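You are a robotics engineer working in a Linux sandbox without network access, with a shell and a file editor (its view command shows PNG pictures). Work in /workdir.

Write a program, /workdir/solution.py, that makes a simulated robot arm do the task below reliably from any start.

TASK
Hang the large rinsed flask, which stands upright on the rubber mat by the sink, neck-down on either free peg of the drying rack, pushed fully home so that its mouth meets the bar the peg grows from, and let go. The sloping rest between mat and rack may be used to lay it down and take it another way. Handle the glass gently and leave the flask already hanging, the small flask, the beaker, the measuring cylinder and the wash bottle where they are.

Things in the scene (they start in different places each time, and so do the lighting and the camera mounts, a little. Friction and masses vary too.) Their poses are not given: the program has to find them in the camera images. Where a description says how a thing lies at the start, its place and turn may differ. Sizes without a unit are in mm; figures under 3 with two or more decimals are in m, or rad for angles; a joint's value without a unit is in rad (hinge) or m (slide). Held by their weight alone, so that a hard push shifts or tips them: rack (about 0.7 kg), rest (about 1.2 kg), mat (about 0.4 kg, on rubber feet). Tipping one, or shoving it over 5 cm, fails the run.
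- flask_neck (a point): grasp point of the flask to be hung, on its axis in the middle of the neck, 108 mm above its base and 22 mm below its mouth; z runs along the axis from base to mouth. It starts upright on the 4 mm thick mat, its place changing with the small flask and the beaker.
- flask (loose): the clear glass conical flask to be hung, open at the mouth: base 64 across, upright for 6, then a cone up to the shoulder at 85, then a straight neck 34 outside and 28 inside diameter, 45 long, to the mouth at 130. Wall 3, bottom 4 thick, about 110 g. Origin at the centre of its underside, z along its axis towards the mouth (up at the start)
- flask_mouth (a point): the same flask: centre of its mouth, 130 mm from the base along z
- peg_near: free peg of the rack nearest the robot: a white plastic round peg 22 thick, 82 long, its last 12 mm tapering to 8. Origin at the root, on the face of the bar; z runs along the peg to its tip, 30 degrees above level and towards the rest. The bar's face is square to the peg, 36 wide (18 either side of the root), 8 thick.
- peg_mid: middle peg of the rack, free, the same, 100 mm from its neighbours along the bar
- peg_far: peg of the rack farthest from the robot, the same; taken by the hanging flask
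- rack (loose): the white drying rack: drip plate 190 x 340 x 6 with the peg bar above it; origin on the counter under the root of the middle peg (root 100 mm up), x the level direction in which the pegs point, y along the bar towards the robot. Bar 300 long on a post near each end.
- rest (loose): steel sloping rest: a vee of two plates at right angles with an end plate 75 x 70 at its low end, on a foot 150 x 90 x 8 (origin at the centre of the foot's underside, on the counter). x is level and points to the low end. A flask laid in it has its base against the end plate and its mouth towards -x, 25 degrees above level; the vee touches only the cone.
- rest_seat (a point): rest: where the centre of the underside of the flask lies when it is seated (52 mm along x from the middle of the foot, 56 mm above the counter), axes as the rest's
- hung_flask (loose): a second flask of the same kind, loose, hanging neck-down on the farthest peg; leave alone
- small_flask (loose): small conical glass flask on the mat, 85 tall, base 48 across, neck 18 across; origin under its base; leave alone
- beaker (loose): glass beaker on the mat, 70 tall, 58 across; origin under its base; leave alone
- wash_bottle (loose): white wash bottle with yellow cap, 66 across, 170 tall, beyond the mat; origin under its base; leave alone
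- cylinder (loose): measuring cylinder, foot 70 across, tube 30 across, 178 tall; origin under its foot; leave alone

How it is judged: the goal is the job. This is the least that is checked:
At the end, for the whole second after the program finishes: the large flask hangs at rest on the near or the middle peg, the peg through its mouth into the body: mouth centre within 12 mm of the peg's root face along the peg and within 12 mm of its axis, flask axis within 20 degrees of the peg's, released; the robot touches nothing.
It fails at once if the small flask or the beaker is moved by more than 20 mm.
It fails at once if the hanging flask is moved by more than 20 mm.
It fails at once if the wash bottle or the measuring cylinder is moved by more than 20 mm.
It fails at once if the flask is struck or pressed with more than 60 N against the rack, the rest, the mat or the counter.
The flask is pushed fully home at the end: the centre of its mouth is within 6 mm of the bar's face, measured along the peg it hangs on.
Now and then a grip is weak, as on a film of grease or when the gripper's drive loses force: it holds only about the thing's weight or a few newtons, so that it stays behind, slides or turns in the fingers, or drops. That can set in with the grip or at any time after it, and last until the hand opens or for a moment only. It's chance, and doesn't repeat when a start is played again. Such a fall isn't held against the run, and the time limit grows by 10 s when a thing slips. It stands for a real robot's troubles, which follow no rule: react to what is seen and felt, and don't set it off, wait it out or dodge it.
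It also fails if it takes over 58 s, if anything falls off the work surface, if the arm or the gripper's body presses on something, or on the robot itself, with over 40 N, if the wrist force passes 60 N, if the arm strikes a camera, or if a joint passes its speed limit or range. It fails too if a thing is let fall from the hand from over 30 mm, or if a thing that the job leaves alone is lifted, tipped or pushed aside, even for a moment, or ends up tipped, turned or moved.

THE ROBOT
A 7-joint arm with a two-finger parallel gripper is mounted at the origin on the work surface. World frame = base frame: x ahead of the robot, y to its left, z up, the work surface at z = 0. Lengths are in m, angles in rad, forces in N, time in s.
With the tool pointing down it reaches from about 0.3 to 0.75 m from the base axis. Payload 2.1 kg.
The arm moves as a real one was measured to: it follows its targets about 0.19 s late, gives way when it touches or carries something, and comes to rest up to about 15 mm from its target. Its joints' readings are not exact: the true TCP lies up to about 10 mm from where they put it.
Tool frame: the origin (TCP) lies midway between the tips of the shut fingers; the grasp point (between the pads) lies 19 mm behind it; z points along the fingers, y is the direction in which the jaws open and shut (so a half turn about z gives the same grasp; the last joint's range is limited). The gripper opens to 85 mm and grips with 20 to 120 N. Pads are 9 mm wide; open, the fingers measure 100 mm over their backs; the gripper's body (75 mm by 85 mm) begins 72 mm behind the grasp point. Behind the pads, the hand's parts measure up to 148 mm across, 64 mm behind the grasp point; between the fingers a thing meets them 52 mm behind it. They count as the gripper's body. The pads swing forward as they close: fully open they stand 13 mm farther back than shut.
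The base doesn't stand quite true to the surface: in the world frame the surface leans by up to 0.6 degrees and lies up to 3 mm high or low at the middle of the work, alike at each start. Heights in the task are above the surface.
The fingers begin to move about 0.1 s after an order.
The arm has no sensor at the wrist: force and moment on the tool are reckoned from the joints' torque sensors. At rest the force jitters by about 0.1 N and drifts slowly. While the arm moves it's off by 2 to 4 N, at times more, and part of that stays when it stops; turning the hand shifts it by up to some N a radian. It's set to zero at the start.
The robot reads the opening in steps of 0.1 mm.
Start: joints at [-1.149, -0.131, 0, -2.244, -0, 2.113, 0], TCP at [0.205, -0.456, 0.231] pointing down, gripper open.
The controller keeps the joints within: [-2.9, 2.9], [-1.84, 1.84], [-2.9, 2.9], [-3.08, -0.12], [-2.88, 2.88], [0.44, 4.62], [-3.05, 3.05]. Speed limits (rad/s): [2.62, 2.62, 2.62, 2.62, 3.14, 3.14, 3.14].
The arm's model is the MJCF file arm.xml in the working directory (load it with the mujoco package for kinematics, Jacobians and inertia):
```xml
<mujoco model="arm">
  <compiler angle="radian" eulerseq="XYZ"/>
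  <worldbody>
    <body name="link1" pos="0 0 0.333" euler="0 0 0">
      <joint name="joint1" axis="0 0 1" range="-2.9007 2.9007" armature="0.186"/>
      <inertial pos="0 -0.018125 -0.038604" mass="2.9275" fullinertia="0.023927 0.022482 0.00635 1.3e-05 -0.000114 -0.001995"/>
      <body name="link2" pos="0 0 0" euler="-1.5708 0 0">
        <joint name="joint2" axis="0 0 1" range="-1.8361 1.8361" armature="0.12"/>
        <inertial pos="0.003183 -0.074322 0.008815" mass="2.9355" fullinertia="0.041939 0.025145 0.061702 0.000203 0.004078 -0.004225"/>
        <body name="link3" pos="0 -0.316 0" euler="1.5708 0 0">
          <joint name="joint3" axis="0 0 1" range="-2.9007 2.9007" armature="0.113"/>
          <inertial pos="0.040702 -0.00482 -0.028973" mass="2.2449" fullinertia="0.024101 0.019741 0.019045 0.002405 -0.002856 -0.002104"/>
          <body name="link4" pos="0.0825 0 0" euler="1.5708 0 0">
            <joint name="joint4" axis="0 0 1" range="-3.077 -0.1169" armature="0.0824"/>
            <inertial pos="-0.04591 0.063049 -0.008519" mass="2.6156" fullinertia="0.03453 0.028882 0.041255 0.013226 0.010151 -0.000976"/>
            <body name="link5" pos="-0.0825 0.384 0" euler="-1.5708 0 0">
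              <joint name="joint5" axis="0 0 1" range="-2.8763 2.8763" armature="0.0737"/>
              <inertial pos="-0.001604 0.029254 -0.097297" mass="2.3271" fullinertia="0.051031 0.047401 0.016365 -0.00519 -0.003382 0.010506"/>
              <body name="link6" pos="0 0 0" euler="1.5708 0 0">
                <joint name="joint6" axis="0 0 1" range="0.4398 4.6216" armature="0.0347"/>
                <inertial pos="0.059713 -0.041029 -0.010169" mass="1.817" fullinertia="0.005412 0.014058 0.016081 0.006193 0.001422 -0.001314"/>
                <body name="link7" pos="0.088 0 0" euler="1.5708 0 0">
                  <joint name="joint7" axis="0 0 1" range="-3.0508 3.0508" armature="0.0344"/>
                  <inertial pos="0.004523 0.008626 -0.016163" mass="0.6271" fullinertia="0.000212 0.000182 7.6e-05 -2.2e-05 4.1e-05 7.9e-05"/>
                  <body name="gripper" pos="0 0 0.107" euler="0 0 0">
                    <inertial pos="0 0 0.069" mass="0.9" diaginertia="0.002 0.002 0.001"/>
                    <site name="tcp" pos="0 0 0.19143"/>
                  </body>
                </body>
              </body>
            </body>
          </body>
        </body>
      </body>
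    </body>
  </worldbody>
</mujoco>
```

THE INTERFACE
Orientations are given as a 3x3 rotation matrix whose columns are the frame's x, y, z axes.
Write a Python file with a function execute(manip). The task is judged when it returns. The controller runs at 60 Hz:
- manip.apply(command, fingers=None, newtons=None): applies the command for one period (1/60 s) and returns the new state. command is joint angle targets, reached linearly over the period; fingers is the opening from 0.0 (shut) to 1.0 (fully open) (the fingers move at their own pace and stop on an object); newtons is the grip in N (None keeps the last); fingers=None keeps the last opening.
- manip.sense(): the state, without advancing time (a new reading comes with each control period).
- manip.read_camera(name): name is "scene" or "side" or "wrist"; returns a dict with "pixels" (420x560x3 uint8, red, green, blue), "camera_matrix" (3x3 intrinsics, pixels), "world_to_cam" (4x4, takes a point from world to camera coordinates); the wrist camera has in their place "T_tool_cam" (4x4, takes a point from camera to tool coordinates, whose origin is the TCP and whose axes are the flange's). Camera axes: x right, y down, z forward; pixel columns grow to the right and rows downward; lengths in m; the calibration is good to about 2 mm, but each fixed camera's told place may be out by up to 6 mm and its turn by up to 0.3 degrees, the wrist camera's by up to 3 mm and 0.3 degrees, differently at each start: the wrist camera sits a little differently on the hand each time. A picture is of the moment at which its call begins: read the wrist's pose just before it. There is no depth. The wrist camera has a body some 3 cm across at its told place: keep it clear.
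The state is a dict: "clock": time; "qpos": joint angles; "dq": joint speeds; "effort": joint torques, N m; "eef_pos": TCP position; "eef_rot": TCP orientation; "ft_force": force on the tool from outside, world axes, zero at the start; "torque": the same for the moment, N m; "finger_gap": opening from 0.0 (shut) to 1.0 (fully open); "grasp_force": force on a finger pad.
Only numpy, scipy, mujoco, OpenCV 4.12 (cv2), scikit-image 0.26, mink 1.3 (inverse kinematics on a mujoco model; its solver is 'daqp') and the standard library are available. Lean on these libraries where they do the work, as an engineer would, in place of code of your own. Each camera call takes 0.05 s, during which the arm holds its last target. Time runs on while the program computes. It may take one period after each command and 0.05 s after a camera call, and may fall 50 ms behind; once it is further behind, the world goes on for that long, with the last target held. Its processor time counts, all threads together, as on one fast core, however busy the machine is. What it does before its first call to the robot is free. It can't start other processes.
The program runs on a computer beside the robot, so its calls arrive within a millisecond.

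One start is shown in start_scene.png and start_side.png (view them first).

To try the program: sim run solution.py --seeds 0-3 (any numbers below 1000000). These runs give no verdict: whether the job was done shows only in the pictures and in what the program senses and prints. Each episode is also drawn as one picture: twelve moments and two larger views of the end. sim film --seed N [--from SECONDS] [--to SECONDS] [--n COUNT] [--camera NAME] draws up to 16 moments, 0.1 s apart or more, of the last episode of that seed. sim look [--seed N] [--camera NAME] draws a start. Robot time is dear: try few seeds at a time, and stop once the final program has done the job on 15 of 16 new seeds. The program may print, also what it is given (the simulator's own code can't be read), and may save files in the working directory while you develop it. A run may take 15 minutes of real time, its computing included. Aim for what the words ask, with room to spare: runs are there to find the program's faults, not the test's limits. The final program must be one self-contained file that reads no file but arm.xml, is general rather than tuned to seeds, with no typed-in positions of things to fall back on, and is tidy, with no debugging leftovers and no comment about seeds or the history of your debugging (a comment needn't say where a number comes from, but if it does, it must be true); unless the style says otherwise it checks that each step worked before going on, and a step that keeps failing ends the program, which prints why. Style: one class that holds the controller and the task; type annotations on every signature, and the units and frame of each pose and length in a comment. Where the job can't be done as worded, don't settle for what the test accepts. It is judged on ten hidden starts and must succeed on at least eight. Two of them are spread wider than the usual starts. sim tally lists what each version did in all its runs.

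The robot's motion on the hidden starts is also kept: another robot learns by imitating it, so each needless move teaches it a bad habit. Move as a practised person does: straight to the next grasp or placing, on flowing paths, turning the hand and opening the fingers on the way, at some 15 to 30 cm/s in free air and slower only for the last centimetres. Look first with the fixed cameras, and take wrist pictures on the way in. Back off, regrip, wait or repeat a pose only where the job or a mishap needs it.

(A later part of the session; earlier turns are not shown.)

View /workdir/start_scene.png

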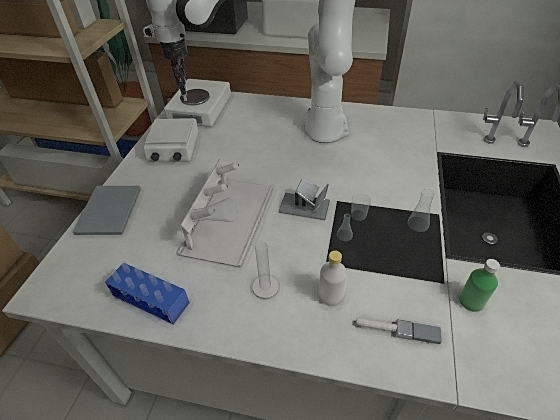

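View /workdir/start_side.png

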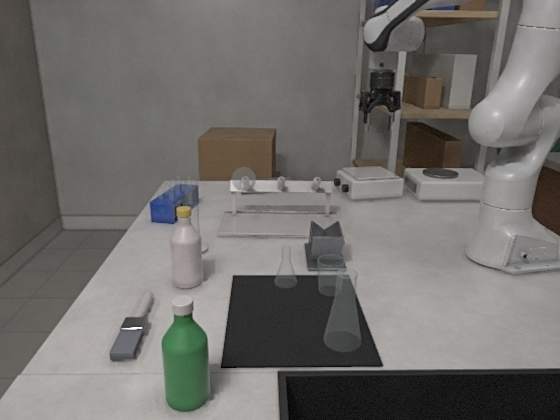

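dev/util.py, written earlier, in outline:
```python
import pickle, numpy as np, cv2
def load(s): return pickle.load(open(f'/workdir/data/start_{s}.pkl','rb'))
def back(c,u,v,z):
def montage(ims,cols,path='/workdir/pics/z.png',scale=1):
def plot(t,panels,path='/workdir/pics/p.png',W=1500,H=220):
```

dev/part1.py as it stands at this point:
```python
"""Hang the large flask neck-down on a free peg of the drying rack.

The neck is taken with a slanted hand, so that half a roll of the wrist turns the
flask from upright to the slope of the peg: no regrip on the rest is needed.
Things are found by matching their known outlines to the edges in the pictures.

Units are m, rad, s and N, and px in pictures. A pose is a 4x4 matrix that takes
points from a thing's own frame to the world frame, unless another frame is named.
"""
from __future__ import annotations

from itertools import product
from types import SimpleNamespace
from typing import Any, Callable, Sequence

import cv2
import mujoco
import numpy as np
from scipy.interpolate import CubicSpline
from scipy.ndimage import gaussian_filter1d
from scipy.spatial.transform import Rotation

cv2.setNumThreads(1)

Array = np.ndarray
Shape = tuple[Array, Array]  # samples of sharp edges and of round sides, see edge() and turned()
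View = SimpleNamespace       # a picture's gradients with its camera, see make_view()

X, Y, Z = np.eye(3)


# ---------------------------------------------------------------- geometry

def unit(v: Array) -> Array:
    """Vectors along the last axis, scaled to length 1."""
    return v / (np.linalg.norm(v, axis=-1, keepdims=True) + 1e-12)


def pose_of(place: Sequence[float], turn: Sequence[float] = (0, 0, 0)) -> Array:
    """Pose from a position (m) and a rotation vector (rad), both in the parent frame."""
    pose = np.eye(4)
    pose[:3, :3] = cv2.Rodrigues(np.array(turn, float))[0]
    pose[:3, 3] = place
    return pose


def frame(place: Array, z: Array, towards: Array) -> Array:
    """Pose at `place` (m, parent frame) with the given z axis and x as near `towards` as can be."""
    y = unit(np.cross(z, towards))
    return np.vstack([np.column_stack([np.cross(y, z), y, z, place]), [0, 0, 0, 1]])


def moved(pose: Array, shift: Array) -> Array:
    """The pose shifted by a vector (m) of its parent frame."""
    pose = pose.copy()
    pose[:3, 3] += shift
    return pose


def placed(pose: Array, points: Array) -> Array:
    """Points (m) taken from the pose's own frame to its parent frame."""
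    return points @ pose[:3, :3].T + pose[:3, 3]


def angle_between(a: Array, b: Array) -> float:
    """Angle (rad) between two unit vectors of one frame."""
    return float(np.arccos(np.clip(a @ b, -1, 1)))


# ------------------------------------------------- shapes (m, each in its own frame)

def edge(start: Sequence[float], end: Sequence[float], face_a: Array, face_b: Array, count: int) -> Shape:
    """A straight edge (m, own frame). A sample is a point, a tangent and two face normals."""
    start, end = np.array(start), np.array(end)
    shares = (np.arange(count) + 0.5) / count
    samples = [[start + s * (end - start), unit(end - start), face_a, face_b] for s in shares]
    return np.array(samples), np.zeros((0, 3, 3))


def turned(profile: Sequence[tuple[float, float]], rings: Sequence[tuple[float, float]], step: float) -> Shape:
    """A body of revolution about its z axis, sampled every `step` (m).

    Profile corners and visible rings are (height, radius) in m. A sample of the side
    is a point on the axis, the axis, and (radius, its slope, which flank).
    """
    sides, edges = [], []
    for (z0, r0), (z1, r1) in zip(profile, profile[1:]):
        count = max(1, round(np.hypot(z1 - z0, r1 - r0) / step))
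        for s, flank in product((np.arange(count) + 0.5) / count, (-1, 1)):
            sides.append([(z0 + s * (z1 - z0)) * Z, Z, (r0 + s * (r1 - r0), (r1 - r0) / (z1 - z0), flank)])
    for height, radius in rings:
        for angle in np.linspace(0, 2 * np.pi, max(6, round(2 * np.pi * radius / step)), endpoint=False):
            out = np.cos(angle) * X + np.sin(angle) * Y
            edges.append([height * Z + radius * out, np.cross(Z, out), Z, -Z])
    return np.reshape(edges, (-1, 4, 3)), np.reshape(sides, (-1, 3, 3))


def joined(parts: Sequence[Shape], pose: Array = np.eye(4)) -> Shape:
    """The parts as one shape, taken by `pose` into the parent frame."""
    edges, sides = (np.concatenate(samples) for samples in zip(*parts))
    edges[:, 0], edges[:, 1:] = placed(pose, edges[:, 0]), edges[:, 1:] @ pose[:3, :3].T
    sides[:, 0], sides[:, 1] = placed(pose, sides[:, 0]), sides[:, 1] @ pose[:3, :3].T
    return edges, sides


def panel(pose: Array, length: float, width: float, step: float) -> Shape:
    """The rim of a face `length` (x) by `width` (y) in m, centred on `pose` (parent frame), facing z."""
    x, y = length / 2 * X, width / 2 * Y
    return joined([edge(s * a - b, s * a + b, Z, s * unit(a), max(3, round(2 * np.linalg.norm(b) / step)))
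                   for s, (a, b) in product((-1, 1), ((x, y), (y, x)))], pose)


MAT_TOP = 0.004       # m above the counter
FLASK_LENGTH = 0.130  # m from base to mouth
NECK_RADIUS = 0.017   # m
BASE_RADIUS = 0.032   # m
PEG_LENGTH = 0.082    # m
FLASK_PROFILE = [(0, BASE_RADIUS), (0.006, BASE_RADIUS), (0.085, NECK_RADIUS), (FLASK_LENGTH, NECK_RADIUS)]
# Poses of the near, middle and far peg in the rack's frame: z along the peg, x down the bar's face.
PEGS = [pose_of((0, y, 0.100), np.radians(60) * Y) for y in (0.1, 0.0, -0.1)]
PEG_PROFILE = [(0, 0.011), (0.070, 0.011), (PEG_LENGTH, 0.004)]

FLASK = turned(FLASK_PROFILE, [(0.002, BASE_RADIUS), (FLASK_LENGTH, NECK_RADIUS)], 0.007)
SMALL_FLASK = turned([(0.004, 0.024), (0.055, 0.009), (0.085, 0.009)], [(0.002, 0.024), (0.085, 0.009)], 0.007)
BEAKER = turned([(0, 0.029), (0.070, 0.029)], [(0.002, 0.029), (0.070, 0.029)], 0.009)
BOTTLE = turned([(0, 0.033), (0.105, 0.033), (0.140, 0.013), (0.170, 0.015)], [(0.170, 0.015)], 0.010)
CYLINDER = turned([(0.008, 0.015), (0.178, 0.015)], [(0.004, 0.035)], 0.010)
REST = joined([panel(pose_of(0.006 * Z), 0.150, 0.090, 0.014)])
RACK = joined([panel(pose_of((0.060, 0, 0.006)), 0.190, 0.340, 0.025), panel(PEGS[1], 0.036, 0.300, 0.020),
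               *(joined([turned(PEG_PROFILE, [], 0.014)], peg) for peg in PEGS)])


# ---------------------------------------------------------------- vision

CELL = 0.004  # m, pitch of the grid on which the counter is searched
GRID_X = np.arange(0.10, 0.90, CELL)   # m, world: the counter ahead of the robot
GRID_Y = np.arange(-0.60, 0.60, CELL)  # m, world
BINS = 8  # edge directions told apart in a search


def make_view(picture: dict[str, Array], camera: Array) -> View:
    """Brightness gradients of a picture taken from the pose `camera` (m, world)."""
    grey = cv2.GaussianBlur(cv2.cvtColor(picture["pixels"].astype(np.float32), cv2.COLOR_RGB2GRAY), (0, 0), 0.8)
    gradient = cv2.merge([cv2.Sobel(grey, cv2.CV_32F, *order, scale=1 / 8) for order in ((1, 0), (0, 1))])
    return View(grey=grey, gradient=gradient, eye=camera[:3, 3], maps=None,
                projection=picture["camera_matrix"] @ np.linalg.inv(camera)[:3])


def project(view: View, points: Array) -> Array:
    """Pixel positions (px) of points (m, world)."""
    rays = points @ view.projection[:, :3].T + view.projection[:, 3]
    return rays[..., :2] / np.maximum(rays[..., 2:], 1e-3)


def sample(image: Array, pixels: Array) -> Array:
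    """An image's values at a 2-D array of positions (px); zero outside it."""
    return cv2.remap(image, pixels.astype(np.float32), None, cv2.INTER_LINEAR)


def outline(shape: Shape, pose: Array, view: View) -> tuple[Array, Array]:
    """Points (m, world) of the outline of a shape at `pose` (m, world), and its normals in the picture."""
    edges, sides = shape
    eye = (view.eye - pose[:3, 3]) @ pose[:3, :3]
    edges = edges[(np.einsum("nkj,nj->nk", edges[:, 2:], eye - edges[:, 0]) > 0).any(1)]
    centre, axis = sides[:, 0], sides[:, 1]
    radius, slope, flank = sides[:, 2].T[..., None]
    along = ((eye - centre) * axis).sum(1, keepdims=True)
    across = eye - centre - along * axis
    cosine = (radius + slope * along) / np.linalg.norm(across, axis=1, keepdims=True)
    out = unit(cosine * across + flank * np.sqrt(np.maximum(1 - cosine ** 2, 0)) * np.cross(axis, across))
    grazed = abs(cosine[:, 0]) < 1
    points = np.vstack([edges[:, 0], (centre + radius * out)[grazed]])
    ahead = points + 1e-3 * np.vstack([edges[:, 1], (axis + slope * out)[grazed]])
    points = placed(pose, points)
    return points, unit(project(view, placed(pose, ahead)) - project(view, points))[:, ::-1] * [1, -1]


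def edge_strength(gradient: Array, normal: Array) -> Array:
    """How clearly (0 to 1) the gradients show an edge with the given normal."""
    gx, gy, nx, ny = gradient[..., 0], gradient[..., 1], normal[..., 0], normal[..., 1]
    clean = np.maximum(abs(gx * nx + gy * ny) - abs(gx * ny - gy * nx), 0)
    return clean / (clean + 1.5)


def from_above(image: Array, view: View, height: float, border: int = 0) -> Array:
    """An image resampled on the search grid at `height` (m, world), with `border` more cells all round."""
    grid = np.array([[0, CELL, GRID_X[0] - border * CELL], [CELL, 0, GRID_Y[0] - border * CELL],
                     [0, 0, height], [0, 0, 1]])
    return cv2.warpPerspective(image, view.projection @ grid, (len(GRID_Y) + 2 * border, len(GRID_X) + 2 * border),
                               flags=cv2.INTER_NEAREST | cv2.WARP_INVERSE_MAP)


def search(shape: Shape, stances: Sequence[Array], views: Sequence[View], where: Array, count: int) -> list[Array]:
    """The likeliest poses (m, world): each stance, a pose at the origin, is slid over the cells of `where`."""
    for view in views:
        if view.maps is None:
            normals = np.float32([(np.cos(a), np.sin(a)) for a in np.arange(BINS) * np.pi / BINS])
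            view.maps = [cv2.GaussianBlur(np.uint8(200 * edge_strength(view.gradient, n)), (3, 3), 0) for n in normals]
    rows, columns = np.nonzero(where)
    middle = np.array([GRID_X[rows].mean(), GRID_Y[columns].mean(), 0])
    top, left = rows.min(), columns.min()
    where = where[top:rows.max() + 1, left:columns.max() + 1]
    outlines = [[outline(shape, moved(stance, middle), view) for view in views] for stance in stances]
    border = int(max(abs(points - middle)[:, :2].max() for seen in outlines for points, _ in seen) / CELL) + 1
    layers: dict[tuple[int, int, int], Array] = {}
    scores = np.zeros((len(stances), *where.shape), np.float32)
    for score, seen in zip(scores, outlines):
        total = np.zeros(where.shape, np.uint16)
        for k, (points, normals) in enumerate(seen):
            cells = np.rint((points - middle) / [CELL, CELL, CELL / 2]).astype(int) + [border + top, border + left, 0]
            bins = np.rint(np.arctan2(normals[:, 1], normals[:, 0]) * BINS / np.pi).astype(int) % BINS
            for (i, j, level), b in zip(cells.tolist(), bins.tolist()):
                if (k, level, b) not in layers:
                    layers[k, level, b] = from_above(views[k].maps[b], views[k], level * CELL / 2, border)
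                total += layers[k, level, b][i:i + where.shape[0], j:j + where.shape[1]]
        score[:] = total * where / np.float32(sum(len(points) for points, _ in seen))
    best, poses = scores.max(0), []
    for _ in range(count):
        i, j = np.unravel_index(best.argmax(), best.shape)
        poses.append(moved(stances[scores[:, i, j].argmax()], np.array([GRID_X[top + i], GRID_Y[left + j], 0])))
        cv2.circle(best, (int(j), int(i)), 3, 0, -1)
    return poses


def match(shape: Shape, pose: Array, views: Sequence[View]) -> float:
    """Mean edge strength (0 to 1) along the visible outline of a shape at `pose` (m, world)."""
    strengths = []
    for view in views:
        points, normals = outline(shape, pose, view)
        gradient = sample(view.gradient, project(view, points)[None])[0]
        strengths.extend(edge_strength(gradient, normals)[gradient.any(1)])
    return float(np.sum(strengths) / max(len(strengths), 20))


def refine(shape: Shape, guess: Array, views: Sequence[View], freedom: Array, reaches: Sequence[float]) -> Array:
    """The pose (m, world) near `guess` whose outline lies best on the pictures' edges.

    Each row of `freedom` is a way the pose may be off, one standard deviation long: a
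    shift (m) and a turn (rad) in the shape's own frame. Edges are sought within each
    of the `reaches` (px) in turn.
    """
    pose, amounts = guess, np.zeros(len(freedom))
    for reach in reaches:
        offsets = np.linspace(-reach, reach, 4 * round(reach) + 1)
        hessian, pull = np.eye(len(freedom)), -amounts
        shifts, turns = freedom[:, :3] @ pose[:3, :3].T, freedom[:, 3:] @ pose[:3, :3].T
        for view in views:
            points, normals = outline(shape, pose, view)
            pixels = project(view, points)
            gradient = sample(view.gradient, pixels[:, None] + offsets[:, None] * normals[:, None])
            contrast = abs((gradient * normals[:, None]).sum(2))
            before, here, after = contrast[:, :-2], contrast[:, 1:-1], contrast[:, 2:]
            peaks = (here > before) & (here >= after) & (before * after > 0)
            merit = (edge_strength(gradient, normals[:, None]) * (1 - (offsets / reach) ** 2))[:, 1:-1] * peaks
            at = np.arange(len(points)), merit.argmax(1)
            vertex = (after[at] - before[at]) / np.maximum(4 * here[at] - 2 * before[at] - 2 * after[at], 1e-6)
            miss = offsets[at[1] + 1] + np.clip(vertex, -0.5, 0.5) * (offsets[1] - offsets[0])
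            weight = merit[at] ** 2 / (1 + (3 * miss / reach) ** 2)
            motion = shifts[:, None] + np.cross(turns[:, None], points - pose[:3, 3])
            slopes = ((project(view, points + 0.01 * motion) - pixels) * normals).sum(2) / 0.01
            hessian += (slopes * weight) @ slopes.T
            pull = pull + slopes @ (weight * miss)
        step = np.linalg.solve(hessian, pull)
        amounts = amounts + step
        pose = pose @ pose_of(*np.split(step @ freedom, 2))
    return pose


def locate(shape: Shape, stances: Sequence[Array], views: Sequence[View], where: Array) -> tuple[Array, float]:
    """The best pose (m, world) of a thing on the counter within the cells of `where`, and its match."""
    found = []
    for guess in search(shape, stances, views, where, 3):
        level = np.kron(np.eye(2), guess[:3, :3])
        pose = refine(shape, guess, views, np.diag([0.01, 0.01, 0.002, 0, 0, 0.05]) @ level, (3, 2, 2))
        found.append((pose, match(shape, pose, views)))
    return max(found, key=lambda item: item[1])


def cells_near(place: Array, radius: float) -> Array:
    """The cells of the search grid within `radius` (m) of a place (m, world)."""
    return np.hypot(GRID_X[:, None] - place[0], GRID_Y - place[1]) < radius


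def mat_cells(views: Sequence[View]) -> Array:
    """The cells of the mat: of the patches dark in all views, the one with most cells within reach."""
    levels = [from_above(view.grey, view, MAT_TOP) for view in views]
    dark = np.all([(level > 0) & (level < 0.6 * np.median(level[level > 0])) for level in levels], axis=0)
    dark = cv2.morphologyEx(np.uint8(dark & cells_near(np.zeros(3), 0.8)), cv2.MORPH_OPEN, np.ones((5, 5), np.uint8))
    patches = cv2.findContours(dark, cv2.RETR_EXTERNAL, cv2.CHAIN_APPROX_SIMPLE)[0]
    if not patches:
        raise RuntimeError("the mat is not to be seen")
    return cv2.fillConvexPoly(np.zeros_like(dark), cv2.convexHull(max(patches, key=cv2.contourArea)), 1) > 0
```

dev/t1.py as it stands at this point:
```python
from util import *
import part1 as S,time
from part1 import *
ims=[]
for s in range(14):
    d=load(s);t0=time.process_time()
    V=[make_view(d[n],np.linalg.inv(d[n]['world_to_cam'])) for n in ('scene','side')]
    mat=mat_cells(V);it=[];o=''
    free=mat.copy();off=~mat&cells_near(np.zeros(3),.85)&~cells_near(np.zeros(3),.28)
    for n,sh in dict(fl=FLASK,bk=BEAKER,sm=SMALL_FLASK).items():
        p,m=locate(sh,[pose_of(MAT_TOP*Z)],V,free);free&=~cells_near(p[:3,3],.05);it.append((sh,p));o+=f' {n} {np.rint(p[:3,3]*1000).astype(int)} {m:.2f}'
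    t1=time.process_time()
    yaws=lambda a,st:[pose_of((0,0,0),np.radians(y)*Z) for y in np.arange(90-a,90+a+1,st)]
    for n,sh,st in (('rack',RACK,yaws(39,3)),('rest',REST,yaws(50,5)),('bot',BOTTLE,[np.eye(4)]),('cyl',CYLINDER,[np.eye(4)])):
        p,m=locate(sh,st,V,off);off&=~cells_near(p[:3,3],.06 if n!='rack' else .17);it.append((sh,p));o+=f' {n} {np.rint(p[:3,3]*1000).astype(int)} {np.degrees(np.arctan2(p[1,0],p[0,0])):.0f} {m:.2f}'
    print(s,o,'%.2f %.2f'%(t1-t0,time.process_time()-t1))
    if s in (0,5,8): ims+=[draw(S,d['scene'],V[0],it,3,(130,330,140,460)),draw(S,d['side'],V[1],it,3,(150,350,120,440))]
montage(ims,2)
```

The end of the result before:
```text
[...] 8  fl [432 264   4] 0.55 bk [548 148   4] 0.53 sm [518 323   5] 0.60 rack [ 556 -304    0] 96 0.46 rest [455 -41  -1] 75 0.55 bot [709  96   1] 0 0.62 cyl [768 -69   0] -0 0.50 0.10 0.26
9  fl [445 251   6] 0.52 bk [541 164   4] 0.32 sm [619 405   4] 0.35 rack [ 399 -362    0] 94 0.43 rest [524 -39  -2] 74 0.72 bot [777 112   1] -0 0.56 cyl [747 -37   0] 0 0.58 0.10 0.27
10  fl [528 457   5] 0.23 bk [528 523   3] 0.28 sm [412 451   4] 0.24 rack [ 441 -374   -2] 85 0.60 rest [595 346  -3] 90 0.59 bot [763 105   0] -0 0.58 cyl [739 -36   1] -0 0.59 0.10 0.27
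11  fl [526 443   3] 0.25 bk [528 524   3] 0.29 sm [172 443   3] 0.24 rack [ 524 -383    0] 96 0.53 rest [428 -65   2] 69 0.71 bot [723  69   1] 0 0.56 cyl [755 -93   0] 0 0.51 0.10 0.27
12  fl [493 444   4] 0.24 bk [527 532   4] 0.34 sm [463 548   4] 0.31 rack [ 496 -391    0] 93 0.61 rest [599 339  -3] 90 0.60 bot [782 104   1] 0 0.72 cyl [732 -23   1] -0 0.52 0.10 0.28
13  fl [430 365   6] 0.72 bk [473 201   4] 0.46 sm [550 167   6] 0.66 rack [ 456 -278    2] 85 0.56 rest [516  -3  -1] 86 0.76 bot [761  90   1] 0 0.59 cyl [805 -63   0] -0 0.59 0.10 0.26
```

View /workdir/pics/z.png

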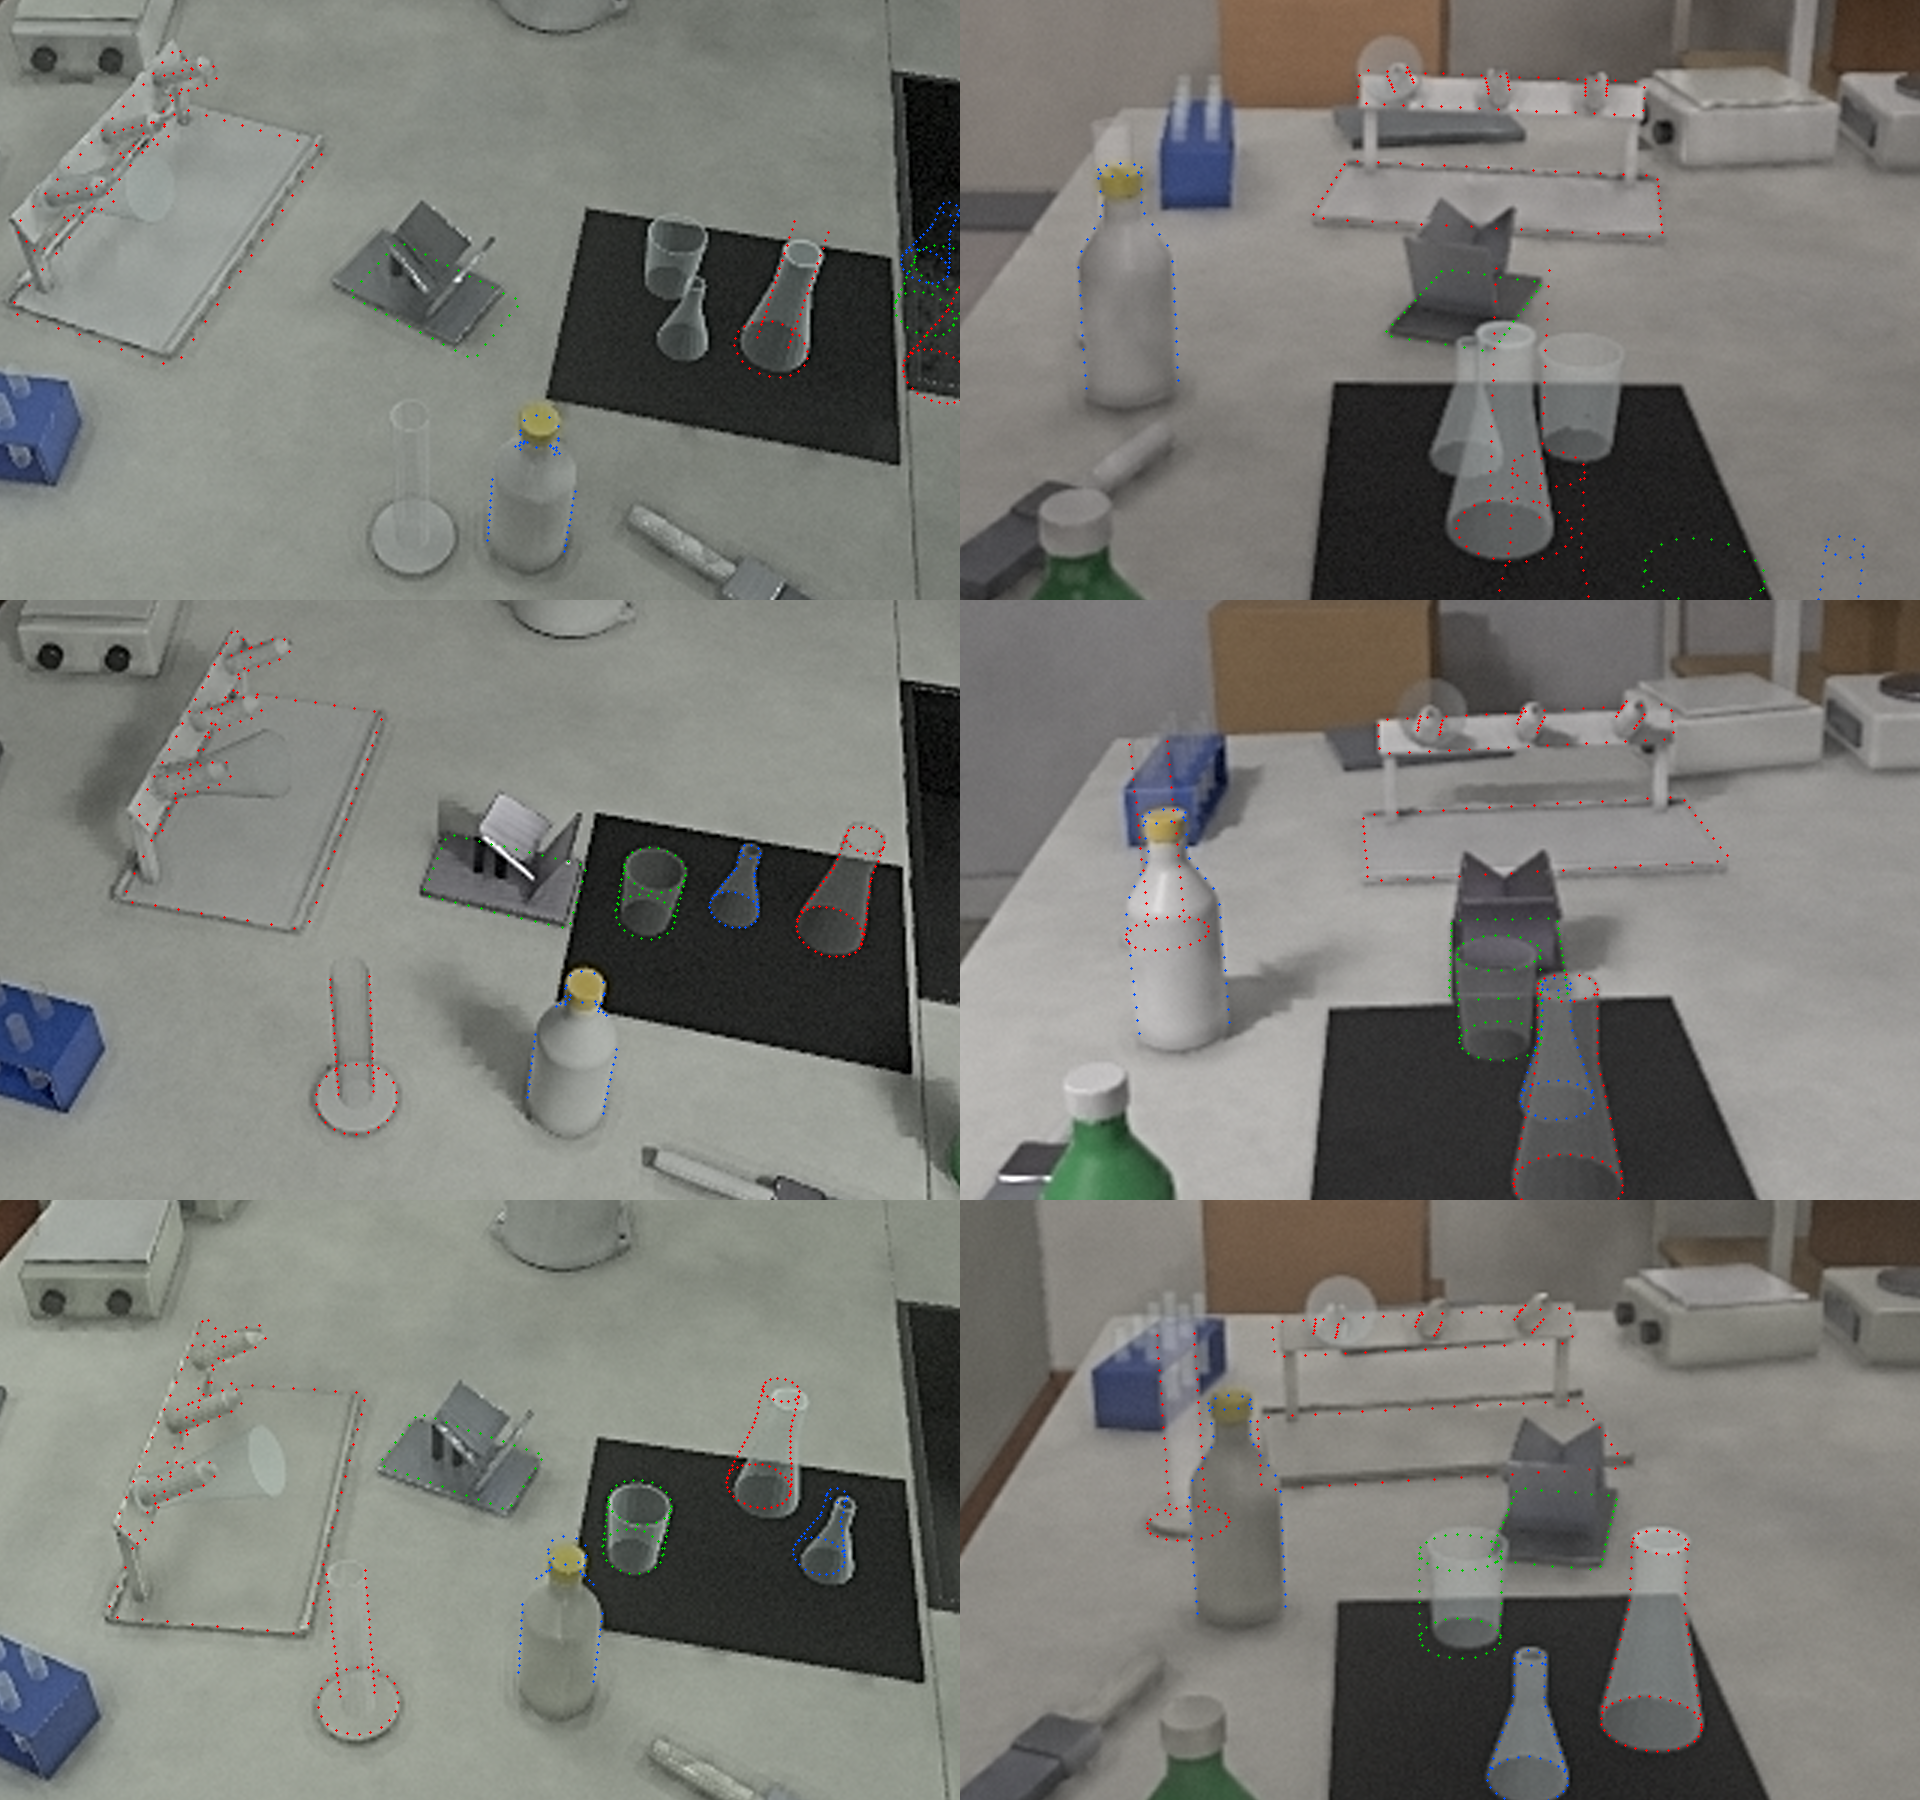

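```bash
cd /workdir/dev; cat > t2.py <<'E'
from util import *
from part1 import *
from scipy.optimize import minimize
for s in range(14):
    d=load(s);o=''
    for n in ('scene','side'):
        v=make_view(d[n],np.linalg.inv(d[n]['world_to_cam']))
        gx,gy=np.meshgrid(np.arange(.25,.75,.001),np.arange(0,.47,.001),indexing='ij')
        im=sample(v.grey,project(v,np.dstack([gx,gy,gx*0+.003])))
        dk=cv2.morphologyEx(np.uint8(im<(np.percentile(im,15)+np.percentile(im,75))/2),cv2.MORPH_OPEN,np.ones((31,31),np.uint8))
        c=max(cv2.findContours(dk,0,1)[0],key=cv2.contourArea);o+=str(np.hstack(cv2.minAreaRect(c)).round())
    print(s,o)
montage([load(s)['wrist']['pixels'] for s in (0,2,6,9,10,12)],3)
E
python t2.py
```

View /workdir/pics/z.png

```text
0 [258. 248. 265. 324.  90.][260. 260. 258. 319.  90.]
1 [256. 264. 258. 319.  90.][256. 260. 259. 323.  90.]
2 [260. 260. 259. 319.  90.][264. 267. 257. 320.  90.]
3 [254. 261. 259. 319.  90.][251. 259. 330. 262.  -0.]
4 [255. 250. 321. 263.  -0.][260. 262. 258. 317.  90.]
5 [252. 258. 261. 323.  90.][208. 261. 260. 416.  90.]
6 [255. 262. 261. 320.  90.][255. 259. 327. 262.   0.]
7 [259. 254. 321. 262.   0.][281. 196. 376. 392.   0.]
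8 [254. 269. 258. 318.  90.][245. 257. 327. 261.   0.]
9 [259. 256. 260. 320.  90.][270. 264. 256. 315.  90.]
10 [260. 261. 260. 323.  90.][286. 194. 389. 365.  90.]
11 [251. 255. 261. 320.  90.][248. 265. 262. 324.  90.]
12 [254. 267. 256. 317.  90.][253. 262. 324. 262.   0.]
13 [256. 259. 258. 318.  90.][250. 258. 260. 324.  90.]
```

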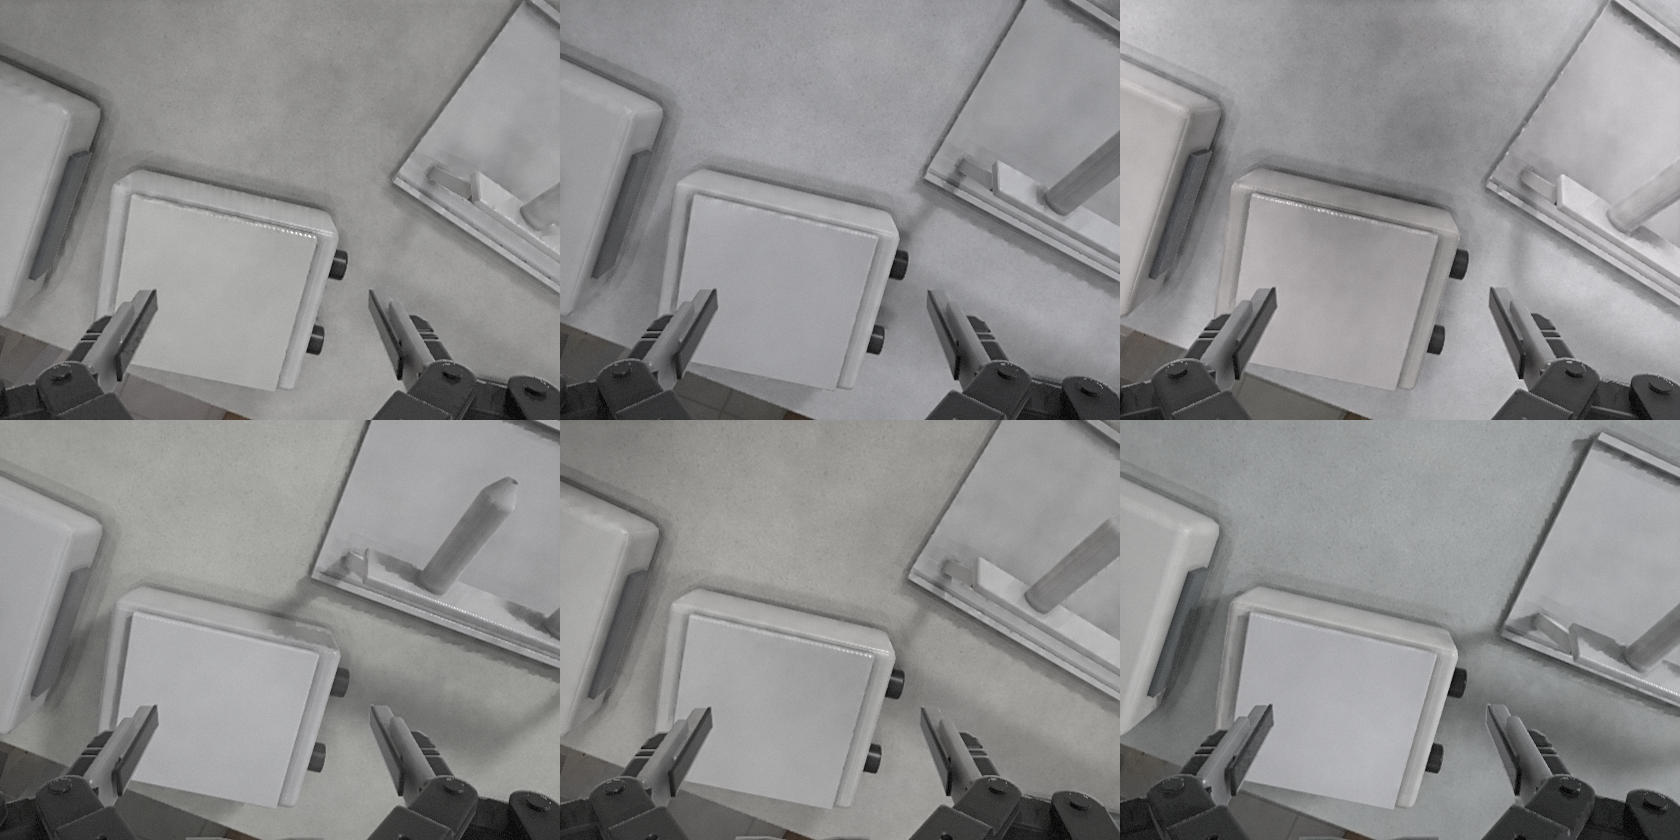

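```bash
cd /workdir/dev; python - <<'E'
s=open('part1.py').read()
s=s[:s.index('def mat_cells')]+'''def cells_on(pose: Array, length: float, width: float) -> Array:
    """The cells of the search grid in a rectangle (m) centred on a level pose (m, world)."""
    offsets = np.dstack(np.meshgrid(GRID_X, GRID_Y, indexing="ij")) - pose[:2, 3]
    return (abs(offsets @ pose[:2, :2]) < [length / 2, width / 2]).all(2)


def headings(middle: float, span: float, step: float, height: float = 0.0) -> list[Array]:
    """Level stances at `height` (m, world), turned to within `span` of `middle` by `step` (rad)."""
    return [pose_of(height * Z, (middle + turn) * Z) for turn in np.arange(-span, span + step / 2, step)]
'''
s=s.replace("BEAKER = turned([(0, 0.029), (0.070, 0.029)], [(0.002, 0.029), (0.070, 0.029)], 0.009)","BEAKER = turned([(0, 0.025), (0.070, 0.025)], [(0.002, 0.025), (0.070, 0.026)], 0.009)")
s=s.replace("REST = joined([panel(pose_of(0.006 * Z), 0.150, 0.090, 0.014)])","MAT = panel(np.eye(4), *MAT_SIZE, 0.015)\nREST = panel(pose_of(0.004 * Z), 0.150, 0.090, 0.014)")
s=s.replace("MAT_TOP = 0.004 ","MAT_SIZE = 0.26, 0.32  # m\nMAT_TOP = 0.004 ")
open('part1.py','w').write(s)
E
cat > t1.py <<'E'
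from util import *
import part1 as S,time
from part1 import *
ims=[];allv=[]
for s in range(14):
    d=load(s);t0=time.process_time()
    P=[d[n] for n in ('scene','side')];cams=[np.linalg.inv(p['world_to_cam']) for p in P]
    V=[make_view(p,c) for p,c in zip(P,cams)]
    reach=cells_near(np.zeros(3),.88)&~cells_near(np.zeros(3),.28)
    lv=from_above(V[0].grey,V[0],MAT_TOP);lv=lv/np.median(lv[reach])
    dark=cv2.blur(np.float32(lv<.6),(int(MAT_SIZE[1]/CELL),int(MAT_SIZE[0]/CELL)))>.6
    g=search(MAT,headings(0,.15,.05,MAT_TOP),V[:1],dark&reach,1)[0]
    ms=[refine(MAT,g,[v],np.diag([.01,.01,.006,0,0,.03]),(12,8,4,2)) for v in V]
    mat=ms[0].copy();mat[:3,3]=(ms[0][:3,3]+ms[1][:3,3])/2;mat[2,3]=MAT_TOP
    o=' '.join('%.2f'%match(MAT,m,[v]) for m,v in zip(ms,V))+str(np.rint(np.r_[mat[:2,3],ms[0][2,3],ms[1][2,3]]*1e3))
    V=[make_view(p,moved(c,mat[:3,3]-m[:3,3])) for p,c,m in zip(P,cams,ms)]
    it=[]
    free=cells_on(mat,*MAT_SIZE);off=~free&reach&(GRID_Y<mat[1,3]+.1)
    for n,sh in dict(fl=FLASK,bk=BEAKER,sm=SMALL_FLASK).items():
        p,m=locate(sh,[pose_of(MAT_TOP*Z)],V,free);free&=~cells_near(p[:3,3],.05);it.append((sh,p));o+=f' {n} {np.rint(p[:3,3]*1000).astype(int)} {m:.2f}'
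    t1=time.process_time()
    for n,sh,st in (('rack',RACK,headings(np.pi/2,.7,.05)),('rest',REST,headings(np.pi/2,.9,.1)),('bot',BOTTLE,[np.eye(4)]),('cyl',CYLINDER,[np.eye(4)])):
        p,m=locate(sh,st,V if n!='cyl' else V[:1],off);off&=~cells_near(p[:3,3],.06 if n!='rack' else .17);it.append((sh,p));o+=f' {n} {np.rint(p[:3,3]*1000).astype(int)} {np.degrees(np.arctan2(p[1,0],p[0,0])):.0f} {m:.2f}'
    allv.append((V,it))
    print(s,o,'%.2f %.2f'%(t1-t0,time.process_time()-t1))
    if s in (0,9):
        ims+=[draw(S,d['scene'],V[0],it,3,(130,330,140,460))]
    if s in (6,9):
        T=np.eye(4);T[:3,:3]=d['state']['eef_rot'];T[:3,3]=d['state']['eef_pos'];w=make_view(d['wrist'],T@d['wrist']['T_tool_cam'])
        p=refine(RACK,it[3][1],[w],np.diag([.01,.01,.01,.01,.01,.01]),(12,8,6,4,3,2));print((p-it[3][1])[:3,3])
        ims+=[draw(S,d['wrist'],w,[(RACK,p)],3,(50,250,240,560))]
montage(ims,2)
for z in (0,.003,.006,.009,.012):
  print(z,[ (round(x,3),round(np.mean([match(edge((x,-.17,z),(x,.17,z),Z,Z,30),it[3][1],V) for V,it in allv]),2)) for x in np.r_[-.046:-.026:.003,.14:.162:.003].tolist()].__repr__().replace('np.float64',''))
E
OMP_NUM_THREADS=1 python t1.py
```

View /workdir/pics/z.png

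```text
0 0.93 0.94[509. 256.  13.   1.] fl [528 299   5] 0.83 bk [468 192   5] 0.66 sm [544 213   5] 0.73 rack [ 485 -391   -2] 82 0.61 rest [535 -50  -1] 72 0.61 bot [785 104   0] -0 0.56 cyl [806   9   0] -0 0.54 0.13 0.28
1 0.97 0.96[511. 255.   1.   2.] fl [472 165   5] 0.64 bk [456 267   5] 0.63 sm [545 331   6] 0.81 rack [ 533 -321   -1] 95 0.59 rest [425 -28  -1] 78 0.84 bot [770  88   1] -0 0.59 cyl [781 -48   0] -0 0.75 0.13 0.30
2 0.97 0.96[513. 259.   2.  -1.] fl [482 159   4] 0.69 bk [505 300   5] 0.72 sm [601 195   6] 0.71 rack [ 460 -377   -1] 85 0.57 rest [423 -93  -1] 67 0.68 bot [788  90   0] 0 0.57 cyl [733 -37   0] 0 0.74 0.14 0.30
3 0.96 0.95[511. 257.   3.   8.] fl [523 160   5] 0.67 bk [433 230   5] 0.63 sm [528 301   6] 0.80 rack [ 475 -275    1] 81 0.65 rest [443   5  -1] 101 0.69 bot [757 125   1] -0 0.62 cyl [753 -10   0] -0 0.70 0.14 0.28
4 0.92 0.96[509. 254.   9.  -0.] fl [542 188   4] 0.78 bk [500 344   5] 0.69 sm [592 308   6] 0.79 rack [ 442 -281   -1] 83 0.66 rest [502 -10   0] 89 0.74 bot [708  97  -2] -0 0.59 cyl [630  91   0] -0 0.69 0.14 0.29
5 0.95 0.92[511. 253.   6.   3.] fl [489 339   5] 0.73 bk [515 161   4] 0.66 sm [485 246   5] 0.71 rack [ 453 -321   -2] 92 0.49 rest [500  18   0] 89 0.71 bot [745 119   1] -0 0.72 cyl [783 -57   0] -0 0.79 0.14 0.29
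6 0.94 0.96[511. 256.   5.   5.] fl [501 295   5] 0.69 bk [564 144   5] 0.57 sm [456 173   5] 0.56 rack [ 465 -401    0] 82 0.53 rest [519 -55  -1] 73 0.70 bot [739 140   2] -0 0.74 cyl [790 -15   0] 0 0.70 0.13 0.27
[0.0031 0.0021 0.0011]
7 0.90 0.94[510. 258.   8.   6.] fl [527 329   5] 0.86 bk [432 243   5] 0.68 sm [578 216   6] 0.75 rack [ 501 -268    1] 85 0.56 rest [480   5  -1] 101 0.71 bot [727 138   1] 0 0.71 cyl [741 -11   0] 0 0.64 0.13 0.29
8 0.88 0.93[512. 253.   0.   7.] fl [437 272   5] 0.75 bk [548 144   5] 0.68 sm [523 330   6] 0.85 rack [ 559 -302   -1] 97 0.48 rest [459 -46  -1] 78 0.65 bot [713  97   1] -0 0.68 cyl [766 -70   0] -0 0.56 0.13 0.28
9 0.95 0.95[510. 258.   4.  -5.] fl [443 251   5] 0.66 bk [451 151   5] 0.50 sm [542 157   5] 0.68 rack [ 404 -362   -1] 96 0.49 rest [524 -41   0] 73 0.71 bot [776 111   1] 0 0.59 cyl [742 -40   0] 0 0.68 0.13 0.27
[-0.0008  0.      0.0037]
10 0.91 0.90[511. 260.   3.   2.] fl [521 313   5] 0.82 bk [479 191   4] 0.59 sm [548 160   5] 0.66 rack [ 440 -374   -1] 85 0.62 rest [492  16  -1] 83 0.70 bot [759 105  -1] -0 0.49 cyl [736 -37   0] -0 0.73 0.13 0.27
11 0.97 0.96[511. 252.   5.   7.] fl [528 244   5] 0.70 bk [568 140   5] 0.60 sm [543 329   6] 0.77 rack [ 519 -379    0] 98 0.57 rest [428 -62   0] 71 0.69 bot [719  69   1] -0 0.60 cyl [759 -91   0] 0 0.75 0.13 0.27
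12 0.96 0.95[513. 257.  -2.   6.] fl [523 325   5] 0.71 bk [468 229   5] 0.59 sm [585 159   5] 0.65 rack [ 494 -393    0] 93 0.59 rest [687 348   0] 90 0.60 bot [781 105   1] 0 0.73 cyl [726 -23   0] -0 0.66 0.13 0.26
13 0.97 0.96[508. 256.   2.   6.] fl [429 365   5] 0.72 bk [468 204   4] 0.62 sm [549 167   5] 0.65 rack [ 455 -283    0] 84 0.55 rest [516  -4  -2] 86 0.76 bot [761  89   0] -0 0.58 cyl [805 -64   0] 0 0.83 0.13 0.27
0 [(-0.046, (0.41)), (-0.043, (0.45)), (-0.04, (0.5)), (-0.037, (0.5)), (-0.034, (0.51)), (-0.031, (0.51)), (-0.028, (0.52)), (0.14, (0.66)), (0.143, (0.56)), (0.146, (0.57)), (0.149, (0.5)), (0.152, (0.54)), (0.155, (0.56)), (0.158, (0.52)), (0.161, (0.62))]
0.003 [(-0.046, (0.42)), (-0.043, (0.42)), (-0.04, (0.44)), (-0.037, (0.44)), (-0.034, (0.44)), (-0.031, (0.46)), (-0.028, (0.49)), (0.14, (0.67)), (0.143, (0.61)), (0.146, (0.62)), (0.149, (0.61)), (0.152, (0.59)), (0.155, (0.57)), (0.158, (0.45)), (0.161, (0.53))]
0.006 [(-0.046, (0.43)), (-0.043, (0.44)), (-0.04, (0.46)), (-0.037, (0.47)), (-0.034, (0.44)), (-0.031, (0.41)), (-0.028, (0.41)), (0.14, (0.61)), (0.143, (0.63)), (0.146, (0.55)), (0.149, (0.65)), (0.152, (0.61)), (0.155, (0.66)), (0.158, (0.59)), (0.161, (0.5))]
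0.009 [(-0.046, (0.41)), (-0.043, (0.42)), (-0.04, (0.43)), (-0.037, (0.47)), (-0.034, (0.5)), (-0.031, (0.46)), (-0.028, (0.44)), (0.14, (0.54)), (0.143, (0.57)), (0.146, (0.5)), (0.149, (0.59)), (0.152, (0.59)), (0.155, (0.63)), (0.158, (0.67)), (0.161, (0.57))]
0.012 [(-0.046, (0.38)), (-0.043, (0.39)), (-0.04, (0.4)), (-0.037, (0.44)), (-0.034, (0.47)), (-0.031, (0.47)), (-0.028, (0.45)), (0.14, (0.44)), (0.143, (0.53)), (0.146, (0.52)), (0.149, (0.47)), (0.152, (0.51)), (0.155, (0.52)), (0.158, (0.64)), (0.161, (0.58))]
```

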